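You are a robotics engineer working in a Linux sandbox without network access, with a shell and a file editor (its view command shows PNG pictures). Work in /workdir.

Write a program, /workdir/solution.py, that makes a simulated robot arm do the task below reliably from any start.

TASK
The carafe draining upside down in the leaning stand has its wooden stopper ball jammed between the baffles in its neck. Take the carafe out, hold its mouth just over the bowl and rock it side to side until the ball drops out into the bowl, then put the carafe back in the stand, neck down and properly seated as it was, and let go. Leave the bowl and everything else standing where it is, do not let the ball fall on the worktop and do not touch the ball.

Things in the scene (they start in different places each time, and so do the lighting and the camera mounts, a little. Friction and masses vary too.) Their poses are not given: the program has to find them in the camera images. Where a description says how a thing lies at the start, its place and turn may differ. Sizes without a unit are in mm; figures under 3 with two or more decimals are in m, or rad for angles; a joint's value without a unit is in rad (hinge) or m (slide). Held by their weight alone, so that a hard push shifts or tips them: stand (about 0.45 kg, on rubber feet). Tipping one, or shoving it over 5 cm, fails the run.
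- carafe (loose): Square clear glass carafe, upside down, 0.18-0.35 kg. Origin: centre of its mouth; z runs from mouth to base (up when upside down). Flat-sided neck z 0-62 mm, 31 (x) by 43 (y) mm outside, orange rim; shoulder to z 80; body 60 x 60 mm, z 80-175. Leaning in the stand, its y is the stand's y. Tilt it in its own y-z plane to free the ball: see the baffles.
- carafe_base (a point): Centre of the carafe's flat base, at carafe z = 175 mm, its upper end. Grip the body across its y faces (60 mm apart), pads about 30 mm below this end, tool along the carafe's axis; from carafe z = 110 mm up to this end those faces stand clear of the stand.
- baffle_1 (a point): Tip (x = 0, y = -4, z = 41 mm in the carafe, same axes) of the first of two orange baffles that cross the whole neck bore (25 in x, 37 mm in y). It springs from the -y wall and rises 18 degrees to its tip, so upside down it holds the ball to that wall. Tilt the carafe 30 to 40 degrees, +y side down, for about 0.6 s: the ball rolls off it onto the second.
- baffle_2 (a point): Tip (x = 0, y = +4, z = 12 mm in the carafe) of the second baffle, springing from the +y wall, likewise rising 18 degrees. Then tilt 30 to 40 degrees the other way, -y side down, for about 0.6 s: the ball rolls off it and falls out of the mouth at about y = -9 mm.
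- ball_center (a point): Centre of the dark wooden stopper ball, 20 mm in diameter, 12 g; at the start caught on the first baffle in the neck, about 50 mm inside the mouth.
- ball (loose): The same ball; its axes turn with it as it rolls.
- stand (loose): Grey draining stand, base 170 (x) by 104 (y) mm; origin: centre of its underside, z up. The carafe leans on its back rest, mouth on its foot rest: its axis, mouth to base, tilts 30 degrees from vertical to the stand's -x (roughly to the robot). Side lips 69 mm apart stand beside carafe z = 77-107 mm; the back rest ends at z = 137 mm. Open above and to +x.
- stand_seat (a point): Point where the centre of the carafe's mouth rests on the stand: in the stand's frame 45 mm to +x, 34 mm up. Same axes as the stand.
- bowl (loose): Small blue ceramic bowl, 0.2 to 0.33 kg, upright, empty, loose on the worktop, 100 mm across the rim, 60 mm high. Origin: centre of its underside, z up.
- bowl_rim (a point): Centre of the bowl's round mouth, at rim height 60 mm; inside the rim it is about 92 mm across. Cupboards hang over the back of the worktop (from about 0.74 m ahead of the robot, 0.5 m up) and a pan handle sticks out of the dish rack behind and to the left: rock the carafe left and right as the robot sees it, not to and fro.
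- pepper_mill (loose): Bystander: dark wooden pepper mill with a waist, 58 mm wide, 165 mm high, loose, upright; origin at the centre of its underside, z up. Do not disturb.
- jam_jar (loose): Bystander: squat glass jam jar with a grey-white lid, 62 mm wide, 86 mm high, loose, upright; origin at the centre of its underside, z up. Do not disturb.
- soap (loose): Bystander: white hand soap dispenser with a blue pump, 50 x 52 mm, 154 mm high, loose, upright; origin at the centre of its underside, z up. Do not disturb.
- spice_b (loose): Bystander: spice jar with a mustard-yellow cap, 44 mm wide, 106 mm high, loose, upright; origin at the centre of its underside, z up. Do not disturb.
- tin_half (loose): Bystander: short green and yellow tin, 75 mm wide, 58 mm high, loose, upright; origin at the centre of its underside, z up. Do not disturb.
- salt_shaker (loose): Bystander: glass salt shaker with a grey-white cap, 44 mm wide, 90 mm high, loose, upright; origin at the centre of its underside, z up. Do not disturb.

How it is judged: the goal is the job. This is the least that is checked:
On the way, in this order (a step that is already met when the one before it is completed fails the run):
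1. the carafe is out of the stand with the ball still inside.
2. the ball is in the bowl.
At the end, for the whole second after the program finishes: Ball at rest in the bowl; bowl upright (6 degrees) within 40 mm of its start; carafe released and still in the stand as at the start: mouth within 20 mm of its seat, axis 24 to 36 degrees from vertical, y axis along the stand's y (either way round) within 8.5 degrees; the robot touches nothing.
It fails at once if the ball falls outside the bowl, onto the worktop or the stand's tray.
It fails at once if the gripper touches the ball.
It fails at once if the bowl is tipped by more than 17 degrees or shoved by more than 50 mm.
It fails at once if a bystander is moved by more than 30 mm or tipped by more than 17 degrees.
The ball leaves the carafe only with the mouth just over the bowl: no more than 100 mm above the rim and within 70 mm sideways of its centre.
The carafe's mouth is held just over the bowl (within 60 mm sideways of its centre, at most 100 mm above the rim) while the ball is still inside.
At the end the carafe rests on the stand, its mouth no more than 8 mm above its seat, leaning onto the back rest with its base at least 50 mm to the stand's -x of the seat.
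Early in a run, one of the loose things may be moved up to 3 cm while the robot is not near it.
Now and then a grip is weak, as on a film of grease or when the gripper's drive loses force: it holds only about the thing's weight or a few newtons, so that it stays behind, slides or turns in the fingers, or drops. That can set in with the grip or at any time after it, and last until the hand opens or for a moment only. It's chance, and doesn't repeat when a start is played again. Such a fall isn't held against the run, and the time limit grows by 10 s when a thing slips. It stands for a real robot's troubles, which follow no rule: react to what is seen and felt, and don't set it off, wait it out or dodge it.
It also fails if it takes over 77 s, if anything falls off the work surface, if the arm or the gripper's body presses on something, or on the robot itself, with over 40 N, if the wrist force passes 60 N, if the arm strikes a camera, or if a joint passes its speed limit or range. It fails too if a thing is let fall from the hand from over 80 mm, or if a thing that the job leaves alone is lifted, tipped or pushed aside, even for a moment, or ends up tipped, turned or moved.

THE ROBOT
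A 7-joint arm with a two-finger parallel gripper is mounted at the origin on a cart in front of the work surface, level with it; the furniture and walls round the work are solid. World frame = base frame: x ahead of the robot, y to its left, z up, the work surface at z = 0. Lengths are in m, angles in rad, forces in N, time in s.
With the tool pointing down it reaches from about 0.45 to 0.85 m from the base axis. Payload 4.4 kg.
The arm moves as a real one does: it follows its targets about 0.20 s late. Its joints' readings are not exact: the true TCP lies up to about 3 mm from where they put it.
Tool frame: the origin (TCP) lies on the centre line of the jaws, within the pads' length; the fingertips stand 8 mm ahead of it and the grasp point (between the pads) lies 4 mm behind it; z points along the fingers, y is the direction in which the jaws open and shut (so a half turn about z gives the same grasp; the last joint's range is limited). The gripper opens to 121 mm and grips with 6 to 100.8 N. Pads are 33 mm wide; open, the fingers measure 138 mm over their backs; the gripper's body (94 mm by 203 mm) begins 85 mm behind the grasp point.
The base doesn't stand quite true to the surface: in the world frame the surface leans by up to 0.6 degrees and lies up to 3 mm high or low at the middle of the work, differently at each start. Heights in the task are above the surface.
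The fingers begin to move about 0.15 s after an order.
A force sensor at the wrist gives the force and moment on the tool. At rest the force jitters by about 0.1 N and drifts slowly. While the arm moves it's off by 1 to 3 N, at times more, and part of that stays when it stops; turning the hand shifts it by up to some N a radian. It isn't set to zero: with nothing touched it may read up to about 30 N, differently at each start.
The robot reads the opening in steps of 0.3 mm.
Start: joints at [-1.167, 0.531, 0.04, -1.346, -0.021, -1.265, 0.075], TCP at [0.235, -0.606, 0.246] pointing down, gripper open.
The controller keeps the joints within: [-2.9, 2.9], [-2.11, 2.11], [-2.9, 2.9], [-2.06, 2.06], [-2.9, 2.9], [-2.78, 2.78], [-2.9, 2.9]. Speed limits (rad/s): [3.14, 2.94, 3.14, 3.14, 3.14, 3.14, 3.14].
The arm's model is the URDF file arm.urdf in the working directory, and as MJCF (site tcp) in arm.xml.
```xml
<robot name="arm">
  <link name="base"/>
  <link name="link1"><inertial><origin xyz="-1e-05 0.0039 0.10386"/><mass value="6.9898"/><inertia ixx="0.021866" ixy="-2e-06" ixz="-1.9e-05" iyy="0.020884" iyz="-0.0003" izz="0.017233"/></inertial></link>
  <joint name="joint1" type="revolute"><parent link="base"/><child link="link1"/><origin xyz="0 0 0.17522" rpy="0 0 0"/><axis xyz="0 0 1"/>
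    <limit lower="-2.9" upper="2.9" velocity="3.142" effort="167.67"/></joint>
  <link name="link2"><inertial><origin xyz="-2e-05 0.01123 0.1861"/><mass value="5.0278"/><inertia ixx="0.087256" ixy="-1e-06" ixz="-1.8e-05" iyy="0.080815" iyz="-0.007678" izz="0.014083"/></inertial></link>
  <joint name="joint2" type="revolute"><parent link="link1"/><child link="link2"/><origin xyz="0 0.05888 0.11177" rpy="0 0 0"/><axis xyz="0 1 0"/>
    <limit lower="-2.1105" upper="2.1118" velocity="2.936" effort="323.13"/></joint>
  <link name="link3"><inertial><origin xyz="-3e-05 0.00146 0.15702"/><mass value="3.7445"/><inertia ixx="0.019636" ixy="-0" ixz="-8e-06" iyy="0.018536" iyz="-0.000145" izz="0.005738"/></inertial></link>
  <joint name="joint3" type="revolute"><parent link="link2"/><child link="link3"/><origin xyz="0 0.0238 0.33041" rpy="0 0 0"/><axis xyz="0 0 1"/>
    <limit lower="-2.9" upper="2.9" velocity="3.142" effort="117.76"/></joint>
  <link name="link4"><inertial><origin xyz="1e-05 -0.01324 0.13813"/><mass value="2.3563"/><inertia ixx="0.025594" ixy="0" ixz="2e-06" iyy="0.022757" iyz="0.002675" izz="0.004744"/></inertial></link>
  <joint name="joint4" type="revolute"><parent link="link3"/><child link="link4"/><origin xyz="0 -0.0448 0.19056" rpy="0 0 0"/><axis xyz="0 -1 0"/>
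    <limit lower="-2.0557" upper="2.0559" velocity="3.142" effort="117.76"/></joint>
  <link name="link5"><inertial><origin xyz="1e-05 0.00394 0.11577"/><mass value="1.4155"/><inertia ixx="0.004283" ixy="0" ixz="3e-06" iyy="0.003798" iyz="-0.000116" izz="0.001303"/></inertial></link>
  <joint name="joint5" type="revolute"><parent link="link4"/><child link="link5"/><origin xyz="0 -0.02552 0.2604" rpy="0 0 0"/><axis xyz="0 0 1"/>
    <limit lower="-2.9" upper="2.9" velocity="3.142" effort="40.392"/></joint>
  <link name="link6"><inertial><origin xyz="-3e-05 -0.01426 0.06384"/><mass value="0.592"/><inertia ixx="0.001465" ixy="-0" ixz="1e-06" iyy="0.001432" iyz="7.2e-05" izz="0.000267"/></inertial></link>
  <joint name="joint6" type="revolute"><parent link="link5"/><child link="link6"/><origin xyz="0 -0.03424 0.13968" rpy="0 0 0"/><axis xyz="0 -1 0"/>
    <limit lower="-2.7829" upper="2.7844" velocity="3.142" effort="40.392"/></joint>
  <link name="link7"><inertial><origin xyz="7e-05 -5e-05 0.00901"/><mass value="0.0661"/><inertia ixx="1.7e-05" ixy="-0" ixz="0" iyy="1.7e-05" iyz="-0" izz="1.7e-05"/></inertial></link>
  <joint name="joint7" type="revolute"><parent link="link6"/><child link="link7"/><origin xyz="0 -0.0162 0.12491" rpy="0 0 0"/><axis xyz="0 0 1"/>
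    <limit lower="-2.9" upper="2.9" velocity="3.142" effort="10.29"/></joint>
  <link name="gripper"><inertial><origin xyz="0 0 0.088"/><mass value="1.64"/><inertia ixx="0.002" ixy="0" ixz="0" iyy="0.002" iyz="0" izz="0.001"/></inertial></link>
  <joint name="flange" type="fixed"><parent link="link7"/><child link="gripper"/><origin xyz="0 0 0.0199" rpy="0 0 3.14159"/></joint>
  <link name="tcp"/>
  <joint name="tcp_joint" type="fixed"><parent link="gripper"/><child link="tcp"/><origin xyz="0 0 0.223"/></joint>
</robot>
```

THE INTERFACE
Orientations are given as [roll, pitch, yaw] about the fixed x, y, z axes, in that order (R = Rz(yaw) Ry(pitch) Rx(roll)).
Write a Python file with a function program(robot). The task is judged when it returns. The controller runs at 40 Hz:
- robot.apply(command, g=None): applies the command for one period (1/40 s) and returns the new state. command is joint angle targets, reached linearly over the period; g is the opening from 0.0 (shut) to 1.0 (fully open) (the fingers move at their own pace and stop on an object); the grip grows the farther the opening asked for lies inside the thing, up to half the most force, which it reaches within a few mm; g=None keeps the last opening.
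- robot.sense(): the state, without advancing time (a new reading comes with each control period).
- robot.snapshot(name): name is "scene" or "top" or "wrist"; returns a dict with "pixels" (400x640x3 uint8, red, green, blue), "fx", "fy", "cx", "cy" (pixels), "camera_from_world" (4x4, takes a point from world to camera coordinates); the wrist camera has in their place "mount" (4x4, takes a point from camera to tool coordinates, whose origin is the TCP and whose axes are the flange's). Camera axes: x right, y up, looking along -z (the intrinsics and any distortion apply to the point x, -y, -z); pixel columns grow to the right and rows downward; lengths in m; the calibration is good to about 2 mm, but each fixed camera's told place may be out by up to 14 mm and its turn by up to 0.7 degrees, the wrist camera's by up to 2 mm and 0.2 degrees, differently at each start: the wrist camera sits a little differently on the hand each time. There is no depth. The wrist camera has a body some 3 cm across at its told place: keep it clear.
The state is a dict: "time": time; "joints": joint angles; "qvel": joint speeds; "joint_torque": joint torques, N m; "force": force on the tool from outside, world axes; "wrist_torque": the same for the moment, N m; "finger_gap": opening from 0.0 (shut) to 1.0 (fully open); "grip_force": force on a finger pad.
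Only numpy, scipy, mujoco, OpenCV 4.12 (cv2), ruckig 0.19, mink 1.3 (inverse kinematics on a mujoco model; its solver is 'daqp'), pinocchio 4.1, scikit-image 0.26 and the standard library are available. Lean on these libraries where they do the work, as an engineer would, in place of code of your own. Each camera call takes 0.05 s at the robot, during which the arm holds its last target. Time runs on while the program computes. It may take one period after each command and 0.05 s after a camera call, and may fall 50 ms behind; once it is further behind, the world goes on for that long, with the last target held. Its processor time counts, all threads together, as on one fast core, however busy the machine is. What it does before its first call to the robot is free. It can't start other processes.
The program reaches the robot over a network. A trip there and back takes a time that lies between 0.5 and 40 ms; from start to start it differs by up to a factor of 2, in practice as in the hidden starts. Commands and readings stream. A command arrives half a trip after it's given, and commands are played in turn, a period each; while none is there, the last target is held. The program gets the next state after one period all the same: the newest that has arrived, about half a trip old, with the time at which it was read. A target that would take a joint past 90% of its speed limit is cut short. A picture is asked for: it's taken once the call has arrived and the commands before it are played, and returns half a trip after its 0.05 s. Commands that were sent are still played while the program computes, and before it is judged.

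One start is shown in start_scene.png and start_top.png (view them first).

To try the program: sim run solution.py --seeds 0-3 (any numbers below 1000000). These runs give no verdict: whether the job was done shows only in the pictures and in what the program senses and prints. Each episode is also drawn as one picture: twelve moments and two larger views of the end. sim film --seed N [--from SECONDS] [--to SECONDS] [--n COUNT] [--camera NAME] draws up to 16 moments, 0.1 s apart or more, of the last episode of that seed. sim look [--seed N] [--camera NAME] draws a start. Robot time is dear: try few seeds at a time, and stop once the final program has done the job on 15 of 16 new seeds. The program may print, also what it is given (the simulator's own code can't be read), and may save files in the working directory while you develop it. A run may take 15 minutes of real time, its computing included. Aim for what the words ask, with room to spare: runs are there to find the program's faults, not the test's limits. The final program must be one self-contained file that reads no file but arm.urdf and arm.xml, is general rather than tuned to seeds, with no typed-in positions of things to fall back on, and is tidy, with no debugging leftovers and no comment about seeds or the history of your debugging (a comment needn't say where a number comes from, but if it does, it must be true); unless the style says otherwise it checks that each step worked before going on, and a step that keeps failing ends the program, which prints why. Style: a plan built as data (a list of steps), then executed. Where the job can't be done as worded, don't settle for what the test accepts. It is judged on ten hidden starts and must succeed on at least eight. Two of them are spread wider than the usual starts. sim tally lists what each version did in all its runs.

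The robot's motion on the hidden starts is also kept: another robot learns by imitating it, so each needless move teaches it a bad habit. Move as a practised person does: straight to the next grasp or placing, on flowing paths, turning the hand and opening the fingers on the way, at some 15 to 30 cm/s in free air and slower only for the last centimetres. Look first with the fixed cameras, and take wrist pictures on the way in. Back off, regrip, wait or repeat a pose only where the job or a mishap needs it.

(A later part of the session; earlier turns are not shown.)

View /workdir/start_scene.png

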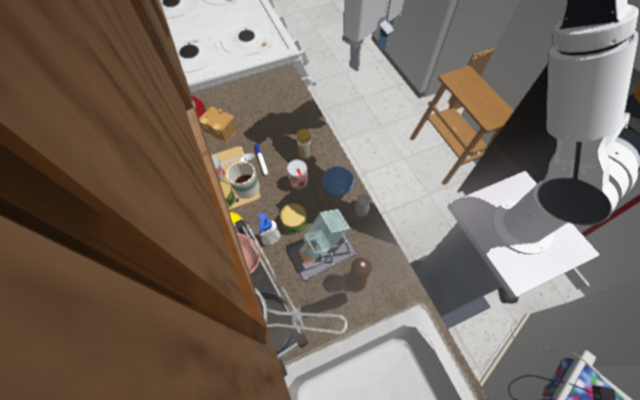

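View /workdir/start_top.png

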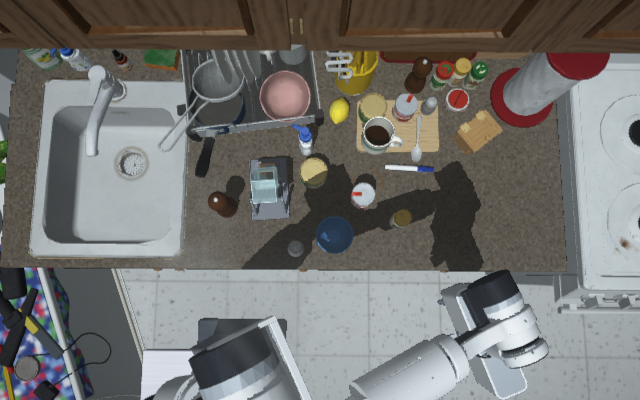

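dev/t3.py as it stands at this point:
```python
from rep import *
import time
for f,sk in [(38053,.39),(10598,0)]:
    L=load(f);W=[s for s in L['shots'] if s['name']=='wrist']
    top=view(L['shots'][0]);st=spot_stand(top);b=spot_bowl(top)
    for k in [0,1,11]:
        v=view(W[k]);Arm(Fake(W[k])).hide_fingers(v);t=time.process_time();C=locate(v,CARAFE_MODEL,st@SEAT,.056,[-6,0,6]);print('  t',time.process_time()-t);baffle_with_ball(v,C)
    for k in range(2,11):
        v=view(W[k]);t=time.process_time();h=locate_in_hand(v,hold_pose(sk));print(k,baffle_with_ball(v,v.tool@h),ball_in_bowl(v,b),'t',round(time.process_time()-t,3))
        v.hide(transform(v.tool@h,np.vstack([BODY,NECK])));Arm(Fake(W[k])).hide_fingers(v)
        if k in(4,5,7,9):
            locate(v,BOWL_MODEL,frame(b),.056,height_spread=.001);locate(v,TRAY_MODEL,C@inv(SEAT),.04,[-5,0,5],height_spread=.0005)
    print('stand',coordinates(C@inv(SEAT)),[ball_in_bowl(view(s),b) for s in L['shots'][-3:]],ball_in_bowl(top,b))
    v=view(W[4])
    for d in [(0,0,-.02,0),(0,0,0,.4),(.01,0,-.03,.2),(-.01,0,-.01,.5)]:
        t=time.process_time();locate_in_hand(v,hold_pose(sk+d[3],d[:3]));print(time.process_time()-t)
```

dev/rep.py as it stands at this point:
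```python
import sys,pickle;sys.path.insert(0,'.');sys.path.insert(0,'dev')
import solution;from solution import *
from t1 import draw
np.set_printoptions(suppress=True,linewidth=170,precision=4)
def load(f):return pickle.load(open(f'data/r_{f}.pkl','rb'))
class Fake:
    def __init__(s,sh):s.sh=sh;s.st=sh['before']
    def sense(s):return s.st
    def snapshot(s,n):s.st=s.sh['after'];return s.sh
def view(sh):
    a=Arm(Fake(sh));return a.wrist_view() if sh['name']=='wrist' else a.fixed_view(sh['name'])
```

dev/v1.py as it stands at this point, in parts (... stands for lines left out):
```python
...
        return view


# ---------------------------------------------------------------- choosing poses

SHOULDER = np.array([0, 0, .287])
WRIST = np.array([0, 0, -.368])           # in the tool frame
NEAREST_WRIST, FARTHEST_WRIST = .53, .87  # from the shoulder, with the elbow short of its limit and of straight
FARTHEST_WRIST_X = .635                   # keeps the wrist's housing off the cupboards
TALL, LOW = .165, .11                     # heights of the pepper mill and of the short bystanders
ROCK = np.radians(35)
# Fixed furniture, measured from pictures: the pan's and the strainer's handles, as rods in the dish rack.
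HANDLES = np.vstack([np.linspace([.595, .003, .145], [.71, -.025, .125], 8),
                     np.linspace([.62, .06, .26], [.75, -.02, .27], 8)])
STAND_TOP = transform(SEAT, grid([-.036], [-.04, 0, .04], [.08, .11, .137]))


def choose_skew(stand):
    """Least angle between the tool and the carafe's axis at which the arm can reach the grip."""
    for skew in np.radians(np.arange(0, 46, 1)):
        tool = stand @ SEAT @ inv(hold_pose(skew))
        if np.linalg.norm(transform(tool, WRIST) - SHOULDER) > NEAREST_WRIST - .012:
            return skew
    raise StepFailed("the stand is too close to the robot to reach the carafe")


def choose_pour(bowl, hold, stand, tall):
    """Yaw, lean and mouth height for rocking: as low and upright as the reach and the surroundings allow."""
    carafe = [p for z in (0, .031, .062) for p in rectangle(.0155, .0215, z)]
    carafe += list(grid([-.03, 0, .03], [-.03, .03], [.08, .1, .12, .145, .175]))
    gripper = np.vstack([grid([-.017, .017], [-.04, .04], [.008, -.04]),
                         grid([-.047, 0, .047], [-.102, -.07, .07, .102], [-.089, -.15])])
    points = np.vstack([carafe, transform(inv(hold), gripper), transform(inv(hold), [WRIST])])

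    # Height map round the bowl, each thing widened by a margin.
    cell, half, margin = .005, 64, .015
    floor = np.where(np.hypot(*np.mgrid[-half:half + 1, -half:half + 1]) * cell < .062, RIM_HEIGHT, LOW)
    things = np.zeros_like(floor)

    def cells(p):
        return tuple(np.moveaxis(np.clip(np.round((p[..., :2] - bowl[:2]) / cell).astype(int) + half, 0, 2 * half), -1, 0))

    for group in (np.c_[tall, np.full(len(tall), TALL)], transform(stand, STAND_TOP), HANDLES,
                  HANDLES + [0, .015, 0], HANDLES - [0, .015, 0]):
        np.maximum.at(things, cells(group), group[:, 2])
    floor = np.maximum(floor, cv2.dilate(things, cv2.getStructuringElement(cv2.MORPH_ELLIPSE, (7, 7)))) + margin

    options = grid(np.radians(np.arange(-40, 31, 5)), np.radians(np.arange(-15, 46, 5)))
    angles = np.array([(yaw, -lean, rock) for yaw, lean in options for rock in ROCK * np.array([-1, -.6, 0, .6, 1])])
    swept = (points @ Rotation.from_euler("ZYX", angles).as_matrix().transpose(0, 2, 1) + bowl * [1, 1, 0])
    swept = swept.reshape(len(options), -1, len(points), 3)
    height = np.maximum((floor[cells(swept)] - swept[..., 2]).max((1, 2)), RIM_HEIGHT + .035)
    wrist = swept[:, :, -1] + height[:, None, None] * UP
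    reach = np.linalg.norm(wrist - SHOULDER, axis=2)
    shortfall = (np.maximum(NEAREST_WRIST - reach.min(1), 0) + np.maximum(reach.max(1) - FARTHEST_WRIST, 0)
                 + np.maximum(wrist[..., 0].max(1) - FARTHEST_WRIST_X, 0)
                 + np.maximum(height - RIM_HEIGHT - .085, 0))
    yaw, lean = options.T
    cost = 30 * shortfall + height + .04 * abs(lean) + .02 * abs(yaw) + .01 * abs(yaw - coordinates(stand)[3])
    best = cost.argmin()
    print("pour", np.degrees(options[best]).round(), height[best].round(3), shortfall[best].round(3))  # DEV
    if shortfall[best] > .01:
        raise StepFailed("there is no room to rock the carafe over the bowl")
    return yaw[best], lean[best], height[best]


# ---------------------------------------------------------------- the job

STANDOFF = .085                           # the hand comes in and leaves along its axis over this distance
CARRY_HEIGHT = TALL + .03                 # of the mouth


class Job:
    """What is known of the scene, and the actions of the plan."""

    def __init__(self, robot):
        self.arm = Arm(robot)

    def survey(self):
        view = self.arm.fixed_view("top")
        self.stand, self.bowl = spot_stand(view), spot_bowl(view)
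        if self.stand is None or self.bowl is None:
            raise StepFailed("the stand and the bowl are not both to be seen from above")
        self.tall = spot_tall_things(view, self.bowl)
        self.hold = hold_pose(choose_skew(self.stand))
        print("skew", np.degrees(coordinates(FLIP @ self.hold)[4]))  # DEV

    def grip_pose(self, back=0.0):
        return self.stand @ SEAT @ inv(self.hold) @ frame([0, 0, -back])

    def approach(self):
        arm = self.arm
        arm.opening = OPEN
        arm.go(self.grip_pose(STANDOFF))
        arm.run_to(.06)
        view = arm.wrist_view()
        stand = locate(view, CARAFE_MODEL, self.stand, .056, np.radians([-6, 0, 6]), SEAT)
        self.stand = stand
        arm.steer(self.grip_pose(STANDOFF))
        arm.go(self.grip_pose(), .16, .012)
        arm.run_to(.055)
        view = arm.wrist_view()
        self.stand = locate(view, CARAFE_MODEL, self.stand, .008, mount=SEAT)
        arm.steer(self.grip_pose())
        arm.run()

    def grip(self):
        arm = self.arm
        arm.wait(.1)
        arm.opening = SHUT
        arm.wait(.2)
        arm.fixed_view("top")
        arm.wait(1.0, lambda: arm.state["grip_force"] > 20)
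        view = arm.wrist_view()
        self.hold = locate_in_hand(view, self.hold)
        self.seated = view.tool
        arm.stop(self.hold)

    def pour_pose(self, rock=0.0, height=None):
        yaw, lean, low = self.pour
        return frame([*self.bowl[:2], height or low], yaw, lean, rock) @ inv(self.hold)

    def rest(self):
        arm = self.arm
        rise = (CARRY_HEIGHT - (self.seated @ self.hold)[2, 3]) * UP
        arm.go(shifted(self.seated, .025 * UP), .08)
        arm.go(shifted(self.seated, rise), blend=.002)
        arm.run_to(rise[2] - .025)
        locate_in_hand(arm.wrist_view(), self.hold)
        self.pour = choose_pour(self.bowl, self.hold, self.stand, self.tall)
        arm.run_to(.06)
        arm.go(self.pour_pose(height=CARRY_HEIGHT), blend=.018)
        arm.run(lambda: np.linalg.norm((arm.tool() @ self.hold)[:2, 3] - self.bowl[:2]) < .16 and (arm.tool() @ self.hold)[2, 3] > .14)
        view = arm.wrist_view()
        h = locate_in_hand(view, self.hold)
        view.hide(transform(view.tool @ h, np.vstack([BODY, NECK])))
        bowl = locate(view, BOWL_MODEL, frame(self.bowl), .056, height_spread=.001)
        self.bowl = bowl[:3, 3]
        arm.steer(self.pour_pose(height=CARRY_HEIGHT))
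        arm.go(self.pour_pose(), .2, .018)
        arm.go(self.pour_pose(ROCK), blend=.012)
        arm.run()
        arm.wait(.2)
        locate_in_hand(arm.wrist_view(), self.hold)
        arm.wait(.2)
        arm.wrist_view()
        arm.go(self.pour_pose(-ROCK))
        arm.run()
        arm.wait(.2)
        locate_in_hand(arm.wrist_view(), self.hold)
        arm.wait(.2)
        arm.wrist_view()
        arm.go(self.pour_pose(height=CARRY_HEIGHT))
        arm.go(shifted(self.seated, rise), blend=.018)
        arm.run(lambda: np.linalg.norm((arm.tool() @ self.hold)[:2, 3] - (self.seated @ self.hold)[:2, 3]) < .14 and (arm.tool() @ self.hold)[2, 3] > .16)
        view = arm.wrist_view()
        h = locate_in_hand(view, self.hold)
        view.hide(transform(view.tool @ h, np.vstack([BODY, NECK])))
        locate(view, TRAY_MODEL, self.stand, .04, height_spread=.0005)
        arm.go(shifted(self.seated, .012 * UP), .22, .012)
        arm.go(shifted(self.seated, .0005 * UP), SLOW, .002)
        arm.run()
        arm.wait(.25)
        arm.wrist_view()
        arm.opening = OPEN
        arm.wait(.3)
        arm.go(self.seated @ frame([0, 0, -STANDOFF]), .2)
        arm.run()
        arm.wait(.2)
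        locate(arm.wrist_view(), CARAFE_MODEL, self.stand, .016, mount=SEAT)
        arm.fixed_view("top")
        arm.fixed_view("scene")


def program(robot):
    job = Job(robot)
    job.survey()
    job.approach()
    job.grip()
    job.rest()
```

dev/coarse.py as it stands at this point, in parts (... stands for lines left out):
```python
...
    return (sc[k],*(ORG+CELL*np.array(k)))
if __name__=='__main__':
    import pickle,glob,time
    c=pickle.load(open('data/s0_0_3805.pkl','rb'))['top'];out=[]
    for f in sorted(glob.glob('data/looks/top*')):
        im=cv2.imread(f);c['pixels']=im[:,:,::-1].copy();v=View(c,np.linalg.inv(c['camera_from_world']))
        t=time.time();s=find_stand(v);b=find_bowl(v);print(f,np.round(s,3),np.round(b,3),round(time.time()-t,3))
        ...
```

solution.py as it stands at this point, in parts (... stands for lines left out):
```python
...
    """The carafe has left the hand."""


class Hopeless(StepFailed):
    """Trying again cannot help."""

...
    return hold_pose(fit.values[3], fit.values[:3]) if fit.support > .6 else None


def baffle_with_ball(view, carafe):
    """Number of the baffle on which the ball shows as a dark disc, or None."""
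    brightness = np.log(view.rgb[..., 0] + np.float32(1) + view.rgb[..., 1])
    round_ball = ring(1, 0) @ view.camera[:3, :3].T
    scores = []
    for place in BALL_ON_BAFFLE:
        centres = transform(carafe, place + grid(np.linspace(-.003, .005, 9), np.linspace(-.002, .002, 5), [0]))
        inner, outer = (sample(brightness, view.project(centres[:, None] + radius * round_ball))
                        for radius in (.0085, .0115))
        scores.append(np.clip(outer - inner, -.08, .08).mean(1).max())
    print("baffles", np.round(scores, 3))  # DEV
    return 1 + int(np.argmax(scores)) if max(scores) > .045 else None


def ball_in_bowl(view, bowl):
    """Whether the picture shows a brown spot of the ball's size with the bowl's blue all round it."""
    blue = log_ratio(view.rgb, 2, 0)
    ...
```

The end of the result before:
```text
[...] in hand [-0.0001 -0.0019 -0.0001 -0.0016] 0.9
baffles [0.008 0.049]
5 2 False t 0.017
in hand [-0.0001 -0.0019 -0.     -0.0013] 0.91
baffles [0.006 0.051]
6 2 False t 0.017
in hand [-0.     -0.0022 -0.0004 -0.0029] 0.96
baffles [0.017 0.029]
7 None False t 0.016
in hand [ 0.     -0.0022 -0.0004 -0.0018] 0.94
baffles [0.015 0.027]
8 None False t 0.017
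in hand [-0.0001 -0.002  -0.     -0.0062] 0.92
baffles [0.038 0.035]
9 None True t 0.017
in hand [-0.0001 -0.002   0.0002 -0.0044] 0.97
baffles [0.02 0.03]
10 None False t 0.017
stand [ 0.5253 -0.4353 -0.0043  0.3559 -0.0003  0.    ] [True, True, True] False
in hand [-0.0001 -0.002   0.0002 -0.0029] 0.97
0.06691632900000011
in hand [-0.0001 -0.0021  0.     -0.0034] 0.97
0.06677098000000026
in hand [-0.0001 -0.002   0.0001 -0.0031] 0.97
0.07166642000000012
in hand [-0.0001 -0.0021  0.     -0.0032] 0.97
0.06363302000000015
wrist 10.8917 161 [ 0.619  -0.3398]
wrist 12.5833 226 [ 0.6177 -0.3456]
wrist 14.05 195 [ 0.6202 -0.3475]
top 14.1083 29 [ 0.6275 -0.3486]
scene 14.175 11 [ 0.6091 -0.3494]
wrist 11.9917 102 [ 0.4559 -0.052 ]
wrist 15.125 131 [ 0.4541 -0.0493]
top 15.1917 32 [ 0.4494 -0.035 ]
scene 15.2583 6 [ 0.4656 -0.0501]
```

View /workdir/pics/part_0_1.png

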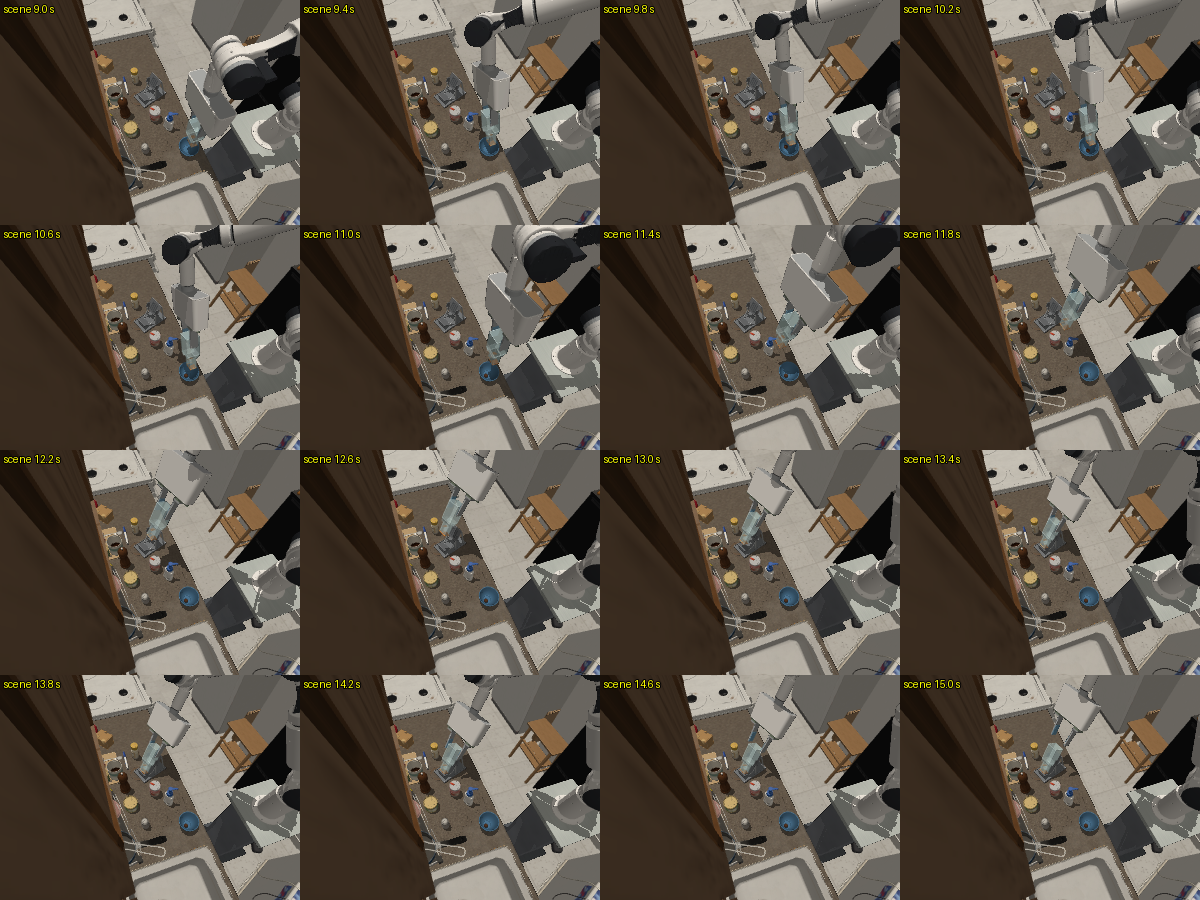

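```bash
cd /workdir; python3 - <<'E'
s=open('solution.py').read()
a=s.index('def baffle_with_ball');b=s.index('def ball_in_bowl')
s=s[:a]+'''def baffle_with_ball(view, carafe):
    """Number of the baffle on which the ball shows, as a dark disc that is not the baffle's orange, or None."""
    brightness, orange = np.log(view.rgb[..., 0] + np.float32(1) + view.rgb[..., 1]), log_ratio(view.rgb, 0, 2)
    circle = ring(1, 0) @ view.camera[:3, :3].T
    scores = []
    for place in BALL_ON_BAFFLE:
        centres = transform(carafe, place + grid(np.linspace(-.003, .005, 9), np.linspace(-.002, .002, 5), [0]))
        core, inner, outer = (view.project(centres[:, None] + radius * circle) for radius in (.005, .0085, .0115))
        contrast = np.clip(sample(brightness, outer) - sample(brightness, inner), -.08, .08).mean(1)
        scores.append(np.max(contrast - .25 * np.maximum(sample(orange, core) - .05, 0).mean(1)))
    print("baffles", np.round(scores, 3))  # DEV
    return 1 + int(np.argmax(scores)) if max(scores) > .038 else None


'''+s[b:]
s=s.replace('''class Hopeless(StepFailed):''','''class BallStuck(StepFailed):
    """The ball has not left its baffle."""


class Hopeless(StepFailed):''')
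s+='''

# ---------------------------------------------------------------- choosing poses

SHOULDER = np.array([0, 0, .287])
WRIST = np.array([0, 0, -.368])           # in the tool frame
NEAREST_WRIST, FARTHEST_WRIST = .51, .87  # from the shoulder, with the elbow short of its limit and of straight
FARTHEST_WRIST_X = .635                   # keeps the wrist's housing off the cupboards
TALL, LOW = .165, .11                     # heights of the pepper mill and of the short bystanders
ROCK = np.radians(35)
STAND_TOP = grid([-.036], [-.04, 0, .04], [.08, .11, .137])      # in the seated carafe's frame
# Fixed furniture to keep clear of, measured from pictures: the two handles that stick out of the dish rack.
HANDLES = np.vstack([np.linspace([.595, .003 + side, .14], [.71, -.025 + side, .125], 12) for side in (-.01, .01)]
                    + [np.linspace([.62, .06 + side, .26], [.75, -.02 + side, .27], 12) for side in (-.015, .015)])


def reachable(tool, margin=0.0):
    return (norm(transform(tool, WRIST) - SHOULDER) > NEAREST_WRIST + margin
            and coordinates(tool @ FLIP)[4] < np.radians(45))


def choose_hold(carafe):
    """Along the carafe's axis if the elbow allows; else turned about the jaws' axis as little as will do."""
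    for skew in np.radians(np.arange(46)):
        if reachable(carafe @ inv(hold_pose(skew)), .008):
            return hold_pose(skew)
    raise Hopeless("the carafe is too close to the robot to be reached")


def choose_pour(bowl, hold, seat, tall):
    """Yaw, lean and mouth height for rocking: as low and upright as the reach and the surroundings allow."""
    gripper = np.vstack([box(.017, .04, [.008, -.04]),
                         grid([-.047, 0, .047], [-.102, -.07, .07, .102], [-.089, -.15]), WRIST])
    points = np.vstack([NECK, grid([-.03, 0, .03], [-.03, .03], [.08, .1, .12, .145, .175]),
                        transform(inv(hold), gripper)])
    cell, half, margin = .005, 64, .015

    def cells(p):
        index = np.clip(np.round((p[..., :2] - bowl[:2]) / cell).astype(int) + half, 0, 2 * half)
        return index[..., 0], index[..., 1]

    # A height map round the bowl, with every thing made wider and taller by the margin.
    ground = np.where(np.hypot(*np.mgrid[-half:half + 1, -half:half + 1]) * cell < .062, RIM_HEIGHT, LOW)
    tall = tall[norm(tall - bowl[:2], axis=1) > .062]
    things = np.vstack([np.c_[tall, np.full(len(tall), TALL)], transform(seat, STAND_TOP), HANDLES])
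    heights = np.zeros_like(ground)
    np.maximum.at(heights, cells(things), things[:, 2])
    heights = np.maximum(ground, cv2.dilate(heights, cv2.getStructuringElement(cv2.MORPH_ELLIPSE, (7, 7)))) + margin

    options = np.radians(grid(np.arange(-40, 31, 5), np.arange(-15, 46, 5)))
    angles = [(yaw, -lean, rock) for yaw, lean in options for rock in ROCK * np.array([-1, -.6, 0, .6, 1])]
    swept = points @ Rotation.from_euler("ZYX", angles).as_matrix().transpose(0, 2, 1) + bowl * [1, 1, 0]
    swept = swept.reshape(len(options), -1, len(points), 3)
    height = np.maximum((heights[cells(swept)] - swept[..., 2]).max((1, 2)), RIM_HEIGHT + .035)
    wrist = swept[:, :, -1] + height[:, None, None] * UP
    reach = norm(wrist - SHOULDER, axis=2)
    shortfall = np.maximum([NEAREST_WRIST + .02 - reach.min(1), reach.max(1) - FARTHEST_WRIST,
                            wrist[..., 0].max(1) - FARTHEST_WRIST_X, height - RIM_HEIGHT - .08], 0).sum(0)
    yaw, lean = options.T
    best = np.argmin(30 * shortfall + height + .04 * abs(lean) + .02 * abs(yaw) + .01 * abs(yaw - coordinates(seat)[3]))
    print("pour", np.degrees(options[best]).round(), height[best].round(3), shortfall[best].round(3))  # DEV
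    if shortfall[best] > margin + 1e-6:
        raise Hopeless("there is no room to rock the carafe over the bowl")
    return yaw[best], lean[best], min(height[best], RIM_HEIGHT + .09)


# ---------------------------------------------------------------- the actions

OPEN, SHUT = .09, .04                     # openings asked of the fingers
FIRM_GRIP = 20.0                          # N
STANDOFF = .085                           # the hand comes in and leaves along its axis over this distance
CARRY_HEIGHT = TALL + .03                 # of the mouth
CORNER = .018                             # corners of the path are rounded within this distance


class Job:
    """What is known of the scene, and the actions that the plan is made of."""

    def __init__(self, robot):
        self.arm = Arm(robot)
        self.arm.watch = self.feel
        self.carafe = self.seat = None    # the carafe's pose when last seen loose, and when properly seated
        self.hold = self.first_hold = None    # its pose in the tool frame, now and when gripped
        self.bowl = self.overhead_bowl = self.overhead_carafe = None
        self.tall = self.overhead_error = self.pour = None
        self.clearance = 0.0              # above the seat at which to let go
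        self.holding = self.outbound = self.misplaced = self.emptied = self.ball_seen_in_bowl = False

    # What is seen and felt.

    def mouth(self):
        return (self.arm.tool() @ self.hold)[:3, 3]

    def sideways_to(self, place):
        return norm((self.mouth() - place)[:2])

    def feel(self):
        if self.holding and self.arm.gap() < .05:
            self.holding = self.outbound = False
            raise Dropped("the carafe slid out of the fingers")
        if self.outbound and self.arm.state["grip_force"] < FIRM_GRIP / 2:
            raise StepFailed("the grip has gone weak")

    def look(self):
        """Take a wrist picture with the carafe in hand, and note any slip."""
        view = self.arm.wrist_view()
        hold = locate_in_hand(view, self.hold)
        if hold is not None and not close(hold, self.hold, .0025, 1.2):
            self.hold, self.clearance = hold, .002
        view.hide(transform(view.tool @ self.hold, np.vstack([BODY, NECK])))
        self.arm.hide_fingers(view)
        return view

    def check_hold(self):
        if not close(self.hold, self.first_hold, .005, 3):
            raise StepFailed("the carafe has slipped in the fingers")

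    def update_bowl(self, view, reach):
        bowl = locate(view, BOWL_MODEL, frame(self.bowl), reach, height_spread=.001)
        if bowl is not None:
            self.bowl = bowl[:3, 3]
        return bowl is not None

    def plan_pour(self):
        # The overhead camera's error is known twice over, by the carafe and by the bowl; either may have been moved.
        tall = np.vstack([self.tall + error[:2] for error in (self.overhead_error, self.bowl - self.overhead_bowl)])
        self.pour = (self.bowl, *choose_pour(self.bowl, self.hold, self.seat, tall))

    # Poses of the tool.

    def grip_pose(self, back=0.0):
        return self.carafe @ inv(self.hold) @ frame([0, 0, -back])

    def pour_pose(self, rock=0.0, height=None):
        _, yaw, lean, low = self.pour
        return frame([*self.bowl[:2], height or low], yaw, lean, rock) @ inv(self.hold)

    def seat_pose(self, height=0.0):
        """With the carafe seated. One that has turned in the hand may have to be set down more upright."""
        for turn in np.radians(np.arange(0, 29, 2)):
            carafe = self.seat @ frame([0, 0, .0155 * np.sin(turn)], lean=-turn)
            tool = shifted(carafe, self.clearance * UP) @ inv(self.hold)
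            if reachable(tool):
                break
        return shifted(tool, height * UP)

    # Steps.

    def survey(self):
        view = self.arm.fixed_view("top")
        stand, self.bowl = spot_stand(view), spot_bowl(view)
        if stand is None or self.bowl is None:
            raise StepFailed("the stand and the bowl are not both to be seen from overhead")
        self.carafe = self.overhead_carafe = stand @ SEAT
        self.overhead_bowl, self.overhead_error = self.bowl, None
        self.tall = spot_tall_things(view, self.bowl)

    def find_carafe(self, reach, turns=(0,)):
        view = self.arm.wrist_view()
        self.arm.hide_fingers(view)
        carafe = locate(view, CARAFE_MODEL, self.carafe, reach, turns)
        if carafe is not None:
            self.carafe = carafe
        return carafe is not None

    def approach(self):
        arm = self.arm
        arm.opening = OPEN
        self.hold = choose_hold(self.carafe)
        arm.go(self.grip_pose(STANDOFF))
        arm.run_to(.05)
        if not self.find_carafe(.06, (-6, 0, 6)):
            arm.run()
            if not self.find_carafe(.06, (-12, -6, 0, 6, 12)):
                raise StepFailed("the wrist camera does not see the carafe")
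        if self.overhead_error is None:
            self.overhead_error = (self.carafe - self.overhead_carafe)[:3, 3] * [1, 1, 0]
            self.bowl = self.overhead_bowl + self.overhead_error
        self.hold = choose_hold(self.carafe)
        arm.steer(self.grip_pose(STANDOFF))
        arm.go(self.grip_pose(), .16, .012)
        arm.run_to(.058)
        if not self.find_carafe(.016):
            raise StepFailed("the carafe is not where it was a moment ago")
        arm.steer(self.grip_pose())
        arm.run()

    def grip(self):
        arm = self.arm
        arm.opening = SHUT
        arm.wait(.1)
        view = arm.fixed_view("top")      # while the fingers close: has anything been moved?
        bowl = spot_bowl(view)
        if bowl is not None:
            self.bowl, self.overhead_bowl = bowl + self.overhead_error, bowl
            self.tall = np.vstack([self.tall, spot_tall_things(view, bowl)])
        if not arm.wait(.9, lambda: arm.state["grip_force"] > FIRM_GRIP):
            raise StepFailed("the grip is weak")
        view = arm.wrist_view()
        hold = locate_in_hand(view, self.hold)
        if hold is None or abs(arm.gap() - .06) > .003:
            raise StepFailed("the carafe is not squarely between the fingers")
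        self.hold = self.first_hold = hold
        self.carafe = view.tool @ hold
        if not self.misplaced:
            self.seat = self.carafe
        self.clearance = .002 if self.misplaced else 0.0
        arm.set_pivot(hold)
        self.holding = self.outbound = True
        self.plan_pour()

    def lift(self):
        arm = self.arm
        rise = CARRY_HEIGHT - self.carafe[2, 3]
        arm.go(shifted(self.grip_pose(), .022 * UP), .08)
        arm.go(shifted(self.grip_pose(), rise * UP), blend=.002)
        arm.run_to(rise - .022)
        self.look()
        self.check_hold()
        arm.run_to(.08)

    def carry(self):
        arm = self.arm
        arm.go(self.pour_pose(height=CARRY_HEIGHT), blend=CORNER)
        arm.run(lambda: self.mouth()[2] > CARRY_HEIGHT - .04)
        view = self.look()
        self.check_hold()
        if self.sideways_to(self.bowl) > .22:
            if self.update_bowl(view, .056):
                arm.steer(self.pour_pose(height=CARRY_HEIGHT))
            arm.run(lambda: self.sideways_to(self.bowl) < .17)
            view = self.look()
            self.check_hold()
        self.update_bowl(view, .056)
        if norm((self.bowl - self.pour[0])[:2]) > .008:
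            self.plan_pour()
        arm.steer(self.pour_pose(height=CARRY_HEIGHT))
        arm.go(self.pour_pose(), .2, CORNER)
        arm.run_to(.04)
        self.outbound = False

    def tilt(self, side, baffle):
        """Tilt until the ball is off every baffle up to the given one, a little farther if need be."""
        arm = self.arm
        for angle, pause in ((ROCK, .15), (ROCK + np.radians(4), .5)):
            arm.go(self.pour_pose(side * angle), blend=.012)
            arm.run()
            arm.wait(pause)
            view = self.look()
            if baffle == 1:
                self.check_hold()
                self.update_bowl(view, .04)
            if baffle_with_ball(view, view.tool @ self.hold) not in range(1, baffle + 1):
                self.emptied = baffle == 2
                return
        raise BallStuck("the ball has not rolled on")

    def bring_back(self):
        arm = self.arm
        seat = self.seat[:3, 3]
        here = coordinates(arm.tool_at(arm.path[-1]) @ self.hold)
        if norm(here[:2] - seat[:2]) < .03:
            return
        rise = CARRY_HEIGHT - seat[2]
        arm.go(frame([*here[:2], CARRY_HEIGHT], *here[3:5]) @ inv(self.hold))
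        arm.go(self.seat_pose(rise), blend=CORNER)
        arm.run(lambda: self.sideways_to(seat) < .2 and self.mouth()[2] > CARRY_HEIGHT - .03)
        view = self.look()
        self.ball_seen_in_bowl |= self.emptied and ball_in_bowl(view, self.bowl)
        stand = self.seat @ inv(SEAT)
        stand = frame(stand[:3, 3], coordinates(stand)[3])
        seen = locate(view, TRAY_MODEL, stand, .04, (-5, 0, 5), height_spread=.0005)
        if seen is not None and not close(seen, stand, .008, 3):
            print("the stand has been moved")
            self.seat, self.clearance = seen @ inv(stand) @ self.seat, .003
        arm.steer(self.seat_pose(rise))

    def go_to_seat(self):
        arm = self.arm
        if arm.tool_at(arm.path[-1])[2, 3] > self.seat_pose(.02)[2, 3]:
            arm.go(self.seat_pose(.012), .22, .012)
        arm.go(self.seat_pose(), SLOW, .002)

    def set_down(self):
        arm = self.arm
        hold = self.hold
        self.go_to_seat()
        arm.run(lambda: self.mouth()[2] < self.seat[2, 3] + .1)
        self.look()
        if self.hold is not hold:
            arm.brake()
            self.go_to_seat()
        arm.run_to(.008)
        arm.opening = arm.gap() - .001    # an eased grip gives way if the carafe lands early
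        try:
            arm.run()
        except StepFailed:
            if norm(self.mouth() - self.seat[:3, 3]) > .008:
                arm.opening = SHUT
                raise
        arm.wait(.15)

    def rise_again(self):
        self.arm.go(shifted(self.arm.tool_at(self.arm.path[-1]), .04 * UP), .1)
        self.arm.run()

    def let_go(self):
        arm = self.arm
        self.holding = self.outbound = False
        arm.opening = OPEN
        arm.wait(.8, lambda: arm.gap() > .066)
        arm.go(arm.tool_at(arm.path[-1]) @ frame([0, 0, -STANDOFF]), .2)
        arm.run()

    def inspect(self):
        arm = self.arm
        view = arm.wrist_view()
        arm.hide_fingers(view)
        seat = self.carafe if self.seat is None else self.seat
        carafe = locate(view, CARAFE_MODEL, seat, .012, tilt_spread=.03)
        if carafe is None or not close(carafe, seat, .007, 3.5):
            carafe = locate(view, CARAFE_MODEL, seat, .04, (-10, 0, 10), (-24, -16, -8, 0, 8), .02, .1)
        if carafe is None:
            raise Hopeless("the carafe is not in the stand, and cannot be picked up from where it fell")
        self.misplaced = not close(carafe, seat, .007, 3.5)
        self.carafe = carafe if self.misplaced else shifted(seat, (carafe - seat)[:3, 3])
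        if self.misplaced:
            raise StepFailed("the carafe is not properly seated")
        if self.emptied and (self.ball_seen_in_bowl or ball_in_bowl(view, self.bowl)
                             or any(ball_in_bowl(arm.fixed_view(name), self.bowl) for name in ("top", "scene"))):
            return
        if self.emptied and baffle_with_ball(view, carafe) is None:
            raise Hopeless("the ball has left the carafe but is not to be seen in the bowl")
        self.emptied = False
        raise StepFailed("the ball is still in the carafe")


# ---------------------------------------------------------------- the plan

@dataclass
class Step:
    name: str
    action: Callable
    recovery: dict                        # kind of failure -> step at which to go on; the first that fits counts
    needed: Callable = lambda job: True


def ball_inside(job):
    return not job.emptied


# After a slip the carafe goes back into the stand; the inspection then sends the hand in for a fresh grip.
WHILE_HOLDING = {Dropped: "let go", StepFailed: "bring back"}
PLAN = [
    Step("survey", Job.survey, {StepFailed: "survey"}),
    Step("approach", Job.approach, {StepFailed: "approach"}),
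    Step("grip", Job.grip, {StepFailed: "let go"}),
    Step("lift", Job.lift, WHILE_HOLDING),
    Step("carry", Job.carry, WHILE_HOLDING, ball_inside),
    Step("tilt +y down", lambda job: job.tilt(+1, 1), {BallStuck: "tilt -y down", **WHILE_HOLDING}, ball_inside),
    Step("tilt -y down", lambda job: job.tilt(-1, 2), {BallStuck: "tilt +y down", **WHILE_HOLDING}, ball_inside),
    Step("bring back", Job.bring_back, WHILE_HOLDING),
    Step("set down", Job.set_down, WHILE_HOLDING),
    Step("let go", Job.let_go, {StepFailed: "let go"}),
    Step("inspect", Job.inspect, {StepFailed: "approach"}),
]
TRIES = 4
LAST_RETRY_TIME = 58.0


def execute(job, plan):
    """Carry out a plan. Returns None, or why it was given up."""
    names = [step.name for step in plan]
    failures = Counter()
    index = 0
    while index < len(plan):
        step = plan[index]
        try:
            if step.needed(job):
                step.action(job)
            index += 1
        except StepFailed as failure:
            print(f"{job.arm.state['time']:.1f} s, {step.name}: {failure}")
            job.outbound = False
            job.arm.brake()
            failures[step.name] += 1
            if (isinstance(failure, Hopeless) or failures[step.name] >= TRIES
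                    or job.arm.state["time"] > LAST_RETRY_TIME):
                return f"{step.name}: {failure}"
            index = names.index(next(name for kind, name in step.recovery.items() if isinstance(failure, kind)))
    return None


def program(robot):
    job = Job(robot)
    reason = execute(job, PLAN)
    if reason is None:
        print("done: the ball is in the bowl and the carafe is seated in the stand")
        return
    if job.holding:
        execute(job, [step for step in PLAN if step.name in ("bring back", "set down", "let go")])
    print("gave up at", reason)
'''
s=s.replace('''    def rise_again(self):
        self.arm.go(shifted(self.arm.tool_at(self.arm.path[-1]), .04 * UP), .1)
        self.arm.run()

''','')
s=s.replace('''                arm.opening = SHUT
                raise
''','''                arm.opening = SHUT
                raise
''')
open('solution.py','w').write(s)
E
python3 dev/t3.py | grep -A1 '^baffles' | grep -v '^loc\|^--' | paste - - | head -30
cat > dev/t5.py <<'E'
from rep import *
import glob
c=pickle.load(open('data/s0_0_3805.pkl','rb'))['top'];out=[]
for f in sorted(glob.glob('data/looks/top*'))[:30]:
    im=cv2.imread(f);c['pixels']=im[:,:,::-1].copy();v=View(c,inv(c['camera_from_world']))
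    s=spot_stand(v);b=spot_bowl(v);t=spot_tall_things(v,b)
    print(f[11:],np.degrees(coordinates(FLIP@choose_hold(s@SEAT))[4]).round(),b[:2],end=' ');choose_pour(b,choose_hold(s@SEAT),s@SEAT,t)
    for u in v.project(np.c_[t,[.15]*len(t)]).round().astype(int):im[u[1],u[0]]=(0,255,0)
    out.append(im[100:290,170:470])
cv2.imwrite('dev/m.png',np.vstack([np.hstack(out[i:i+6]) for i in range(0,len(out),6)]))
E
python3 dev/t5.py
```

View /workdir/dev/m.png

```text
baffles [ 0.07  -0.016]	baffles [ 0.08  -0.005]
baffles [ 0.027 -0.007]	in hand [ 0.0002 -0.0004 -0.0007  0.4214] 0.88
baffles [ 0.08  -0.001]	2 1 False t 0.023
baffles [ 0.08  -0.002]	3 1 False t 0.024
baffles [ 0.08  -0.002]	4 1 False t 0.023
baffles [0.024 0.065]	5 2 False t 0.023
baffles [0.022 0.067]	6 2 False t 0.023
baffles [ 0.027 -0.007]	7 None False t 0.023
baffles [ 0.027 -0.003]	8 None False t 0.023
baffles [ 0.024 -0.013]	9 None True t 0.023
baffles [ 0.029 -0.001]	10 None False t 0.024
baffles [ 0.079 -0.005]	baffles [ 0.08  -0.008]
baffles [-0.013 -0.016]	in hand [-0.0001 -0.002   0.0001 -0.0047] 0.97
baffles [ 0.06 -0.  ]	2 1 False t 0.019
baffles [0.06  0.002]	3 1 False t 0.02
baffles [0.059 0.002]	4 1 False t 0.02
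baffles [-0.018  0.049]	5 2 False t 0.02
baffles [-0.019  0.051]	6 2 False t 0.02
baffles [-0.011 -0.002]	7 None False t 0.021
baffles [-0.011 -0.   ]	8 None False t 0.02
baffles [0.008 0.003]	9 None True t 0.02
baffles [-0.012  0.003]	10 None False t 0.021
top_1.png -0.0 [ 0.476 -0.032] pour [0. 0.] 0.095 0.0
top_10.png 12.0 [ 0.636 -0.312] pour [-10.  20.] 0.104 0.0
top_11.png 18.0 [ 0.584 -0.344] pour [ 0. 20.] 0.095 0.0
top_12.png 11.0 [0.524 0.02 ] pour [0. 0.] 0.095 0.0
top_13.png -0.0 [ 0.616 -0.136] pour [10. 10.] 0.095 0.0
top_14.png -0.0 [ 0.44  -0.004] pour [0. 0.] 0.095 0.0
top_15.png 17.0 [ 0.484 -0.368] pour [-10.   5.] 0.095 0.0
top_16.png 2.0 [ 0.472 -0.176] pour [0. 0.] 0.095 0.0
top_17.png 17.0 [ 0.476 -0.5  ] pour [-25.  15.] 0.095 0.0
top_18.png 1.0 [ 0.572 -0.068] pour [15.  5.] 0.095 0.0
top_19.png 9.0 [ 0.448 -0.164] pour [0. 0.] 0.095 0.0
top_2.png 22.0 [ 0.596 -0.412] pour [-15.  25.] 0.097 0.0
top_20.png -0.0 [ 0.628 -0.148] pour [10. 10.] 0.139 0.0
top_21.png 7.0 [ 0.444 -0.376] pour [0. 0.] 0.095 0.0
top_22.png 6.0 [ 0.512 -0.032] pour [0. 0.] 0.095 0.0
top_23.png 9.0 [ 0.528 -0.404] pour [-15.   5.] 0.095 0.0
top_24.png -0.0 [ 0.48  -0.024] pour [0. 0.] 0.095 0.0
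top_25.png 24.0 [ 0.452 -0.36 ] pour [-5.  5.] 0.095 0.0
top_26.png 24.0 [ 0.588 -0.26 ] pour [ 0. 15.] 0.095 0.0
top_27.png 10.0 [ 0.568 -0.064] pour [5. 5.] 0.104 0.0
top_28.png 18.0 [ 0.62  -0.288] pour [-15.  25.] 0.118 0.0
top_29.png 24.0 [ 0.436 -0.484] pour [-15.  20.] 0.095 0.0
top_3.png -0.0 [ 0.568 -0.164] pour [-5. 15.] 0.095 0.0
top_30.png 24.0 [ 0.56 -0.46] pour [-20.  25.] 0.095 0.0
top_4.png 29.0 [ 0.588 -0.284] pour [ 0. 20.] 0.095 0.0
top_5.png 18.0 [ 0.48  -0.016] pour [-5.  0.] 0.095 0.0
top_6.png 18.0 [ 0.668 -0.26 ] pour [ 5. 25.] 0.118 0.0
top_7.png 13.0 [ 0.576 -0.004] pour [ 0. 25.] 0.16 0.02
Traceback (most recent call last):
  File "/workdir/dev/t5.py", line 7, in <module>
    print(f[11:],np.degrees(coordinates(FLIP@choose_hold(s@SEAT))[4]).round(),b[:2],end=' ');choose_pour(b,choose_hold(s@SEAT),s@SEAT,t)
                                                                                             ~~~~~~~~~~~^^^^^^^^^^^^^^^^^^^^^^^^^^^^^^^^
  File "/workdir/solution.py", line 545, in choose_pour
    raise Hopeless("there is no room to rock the carafe over the bowl")
solution.Hopeless: there is no room to rock the carafe over the bowl
```

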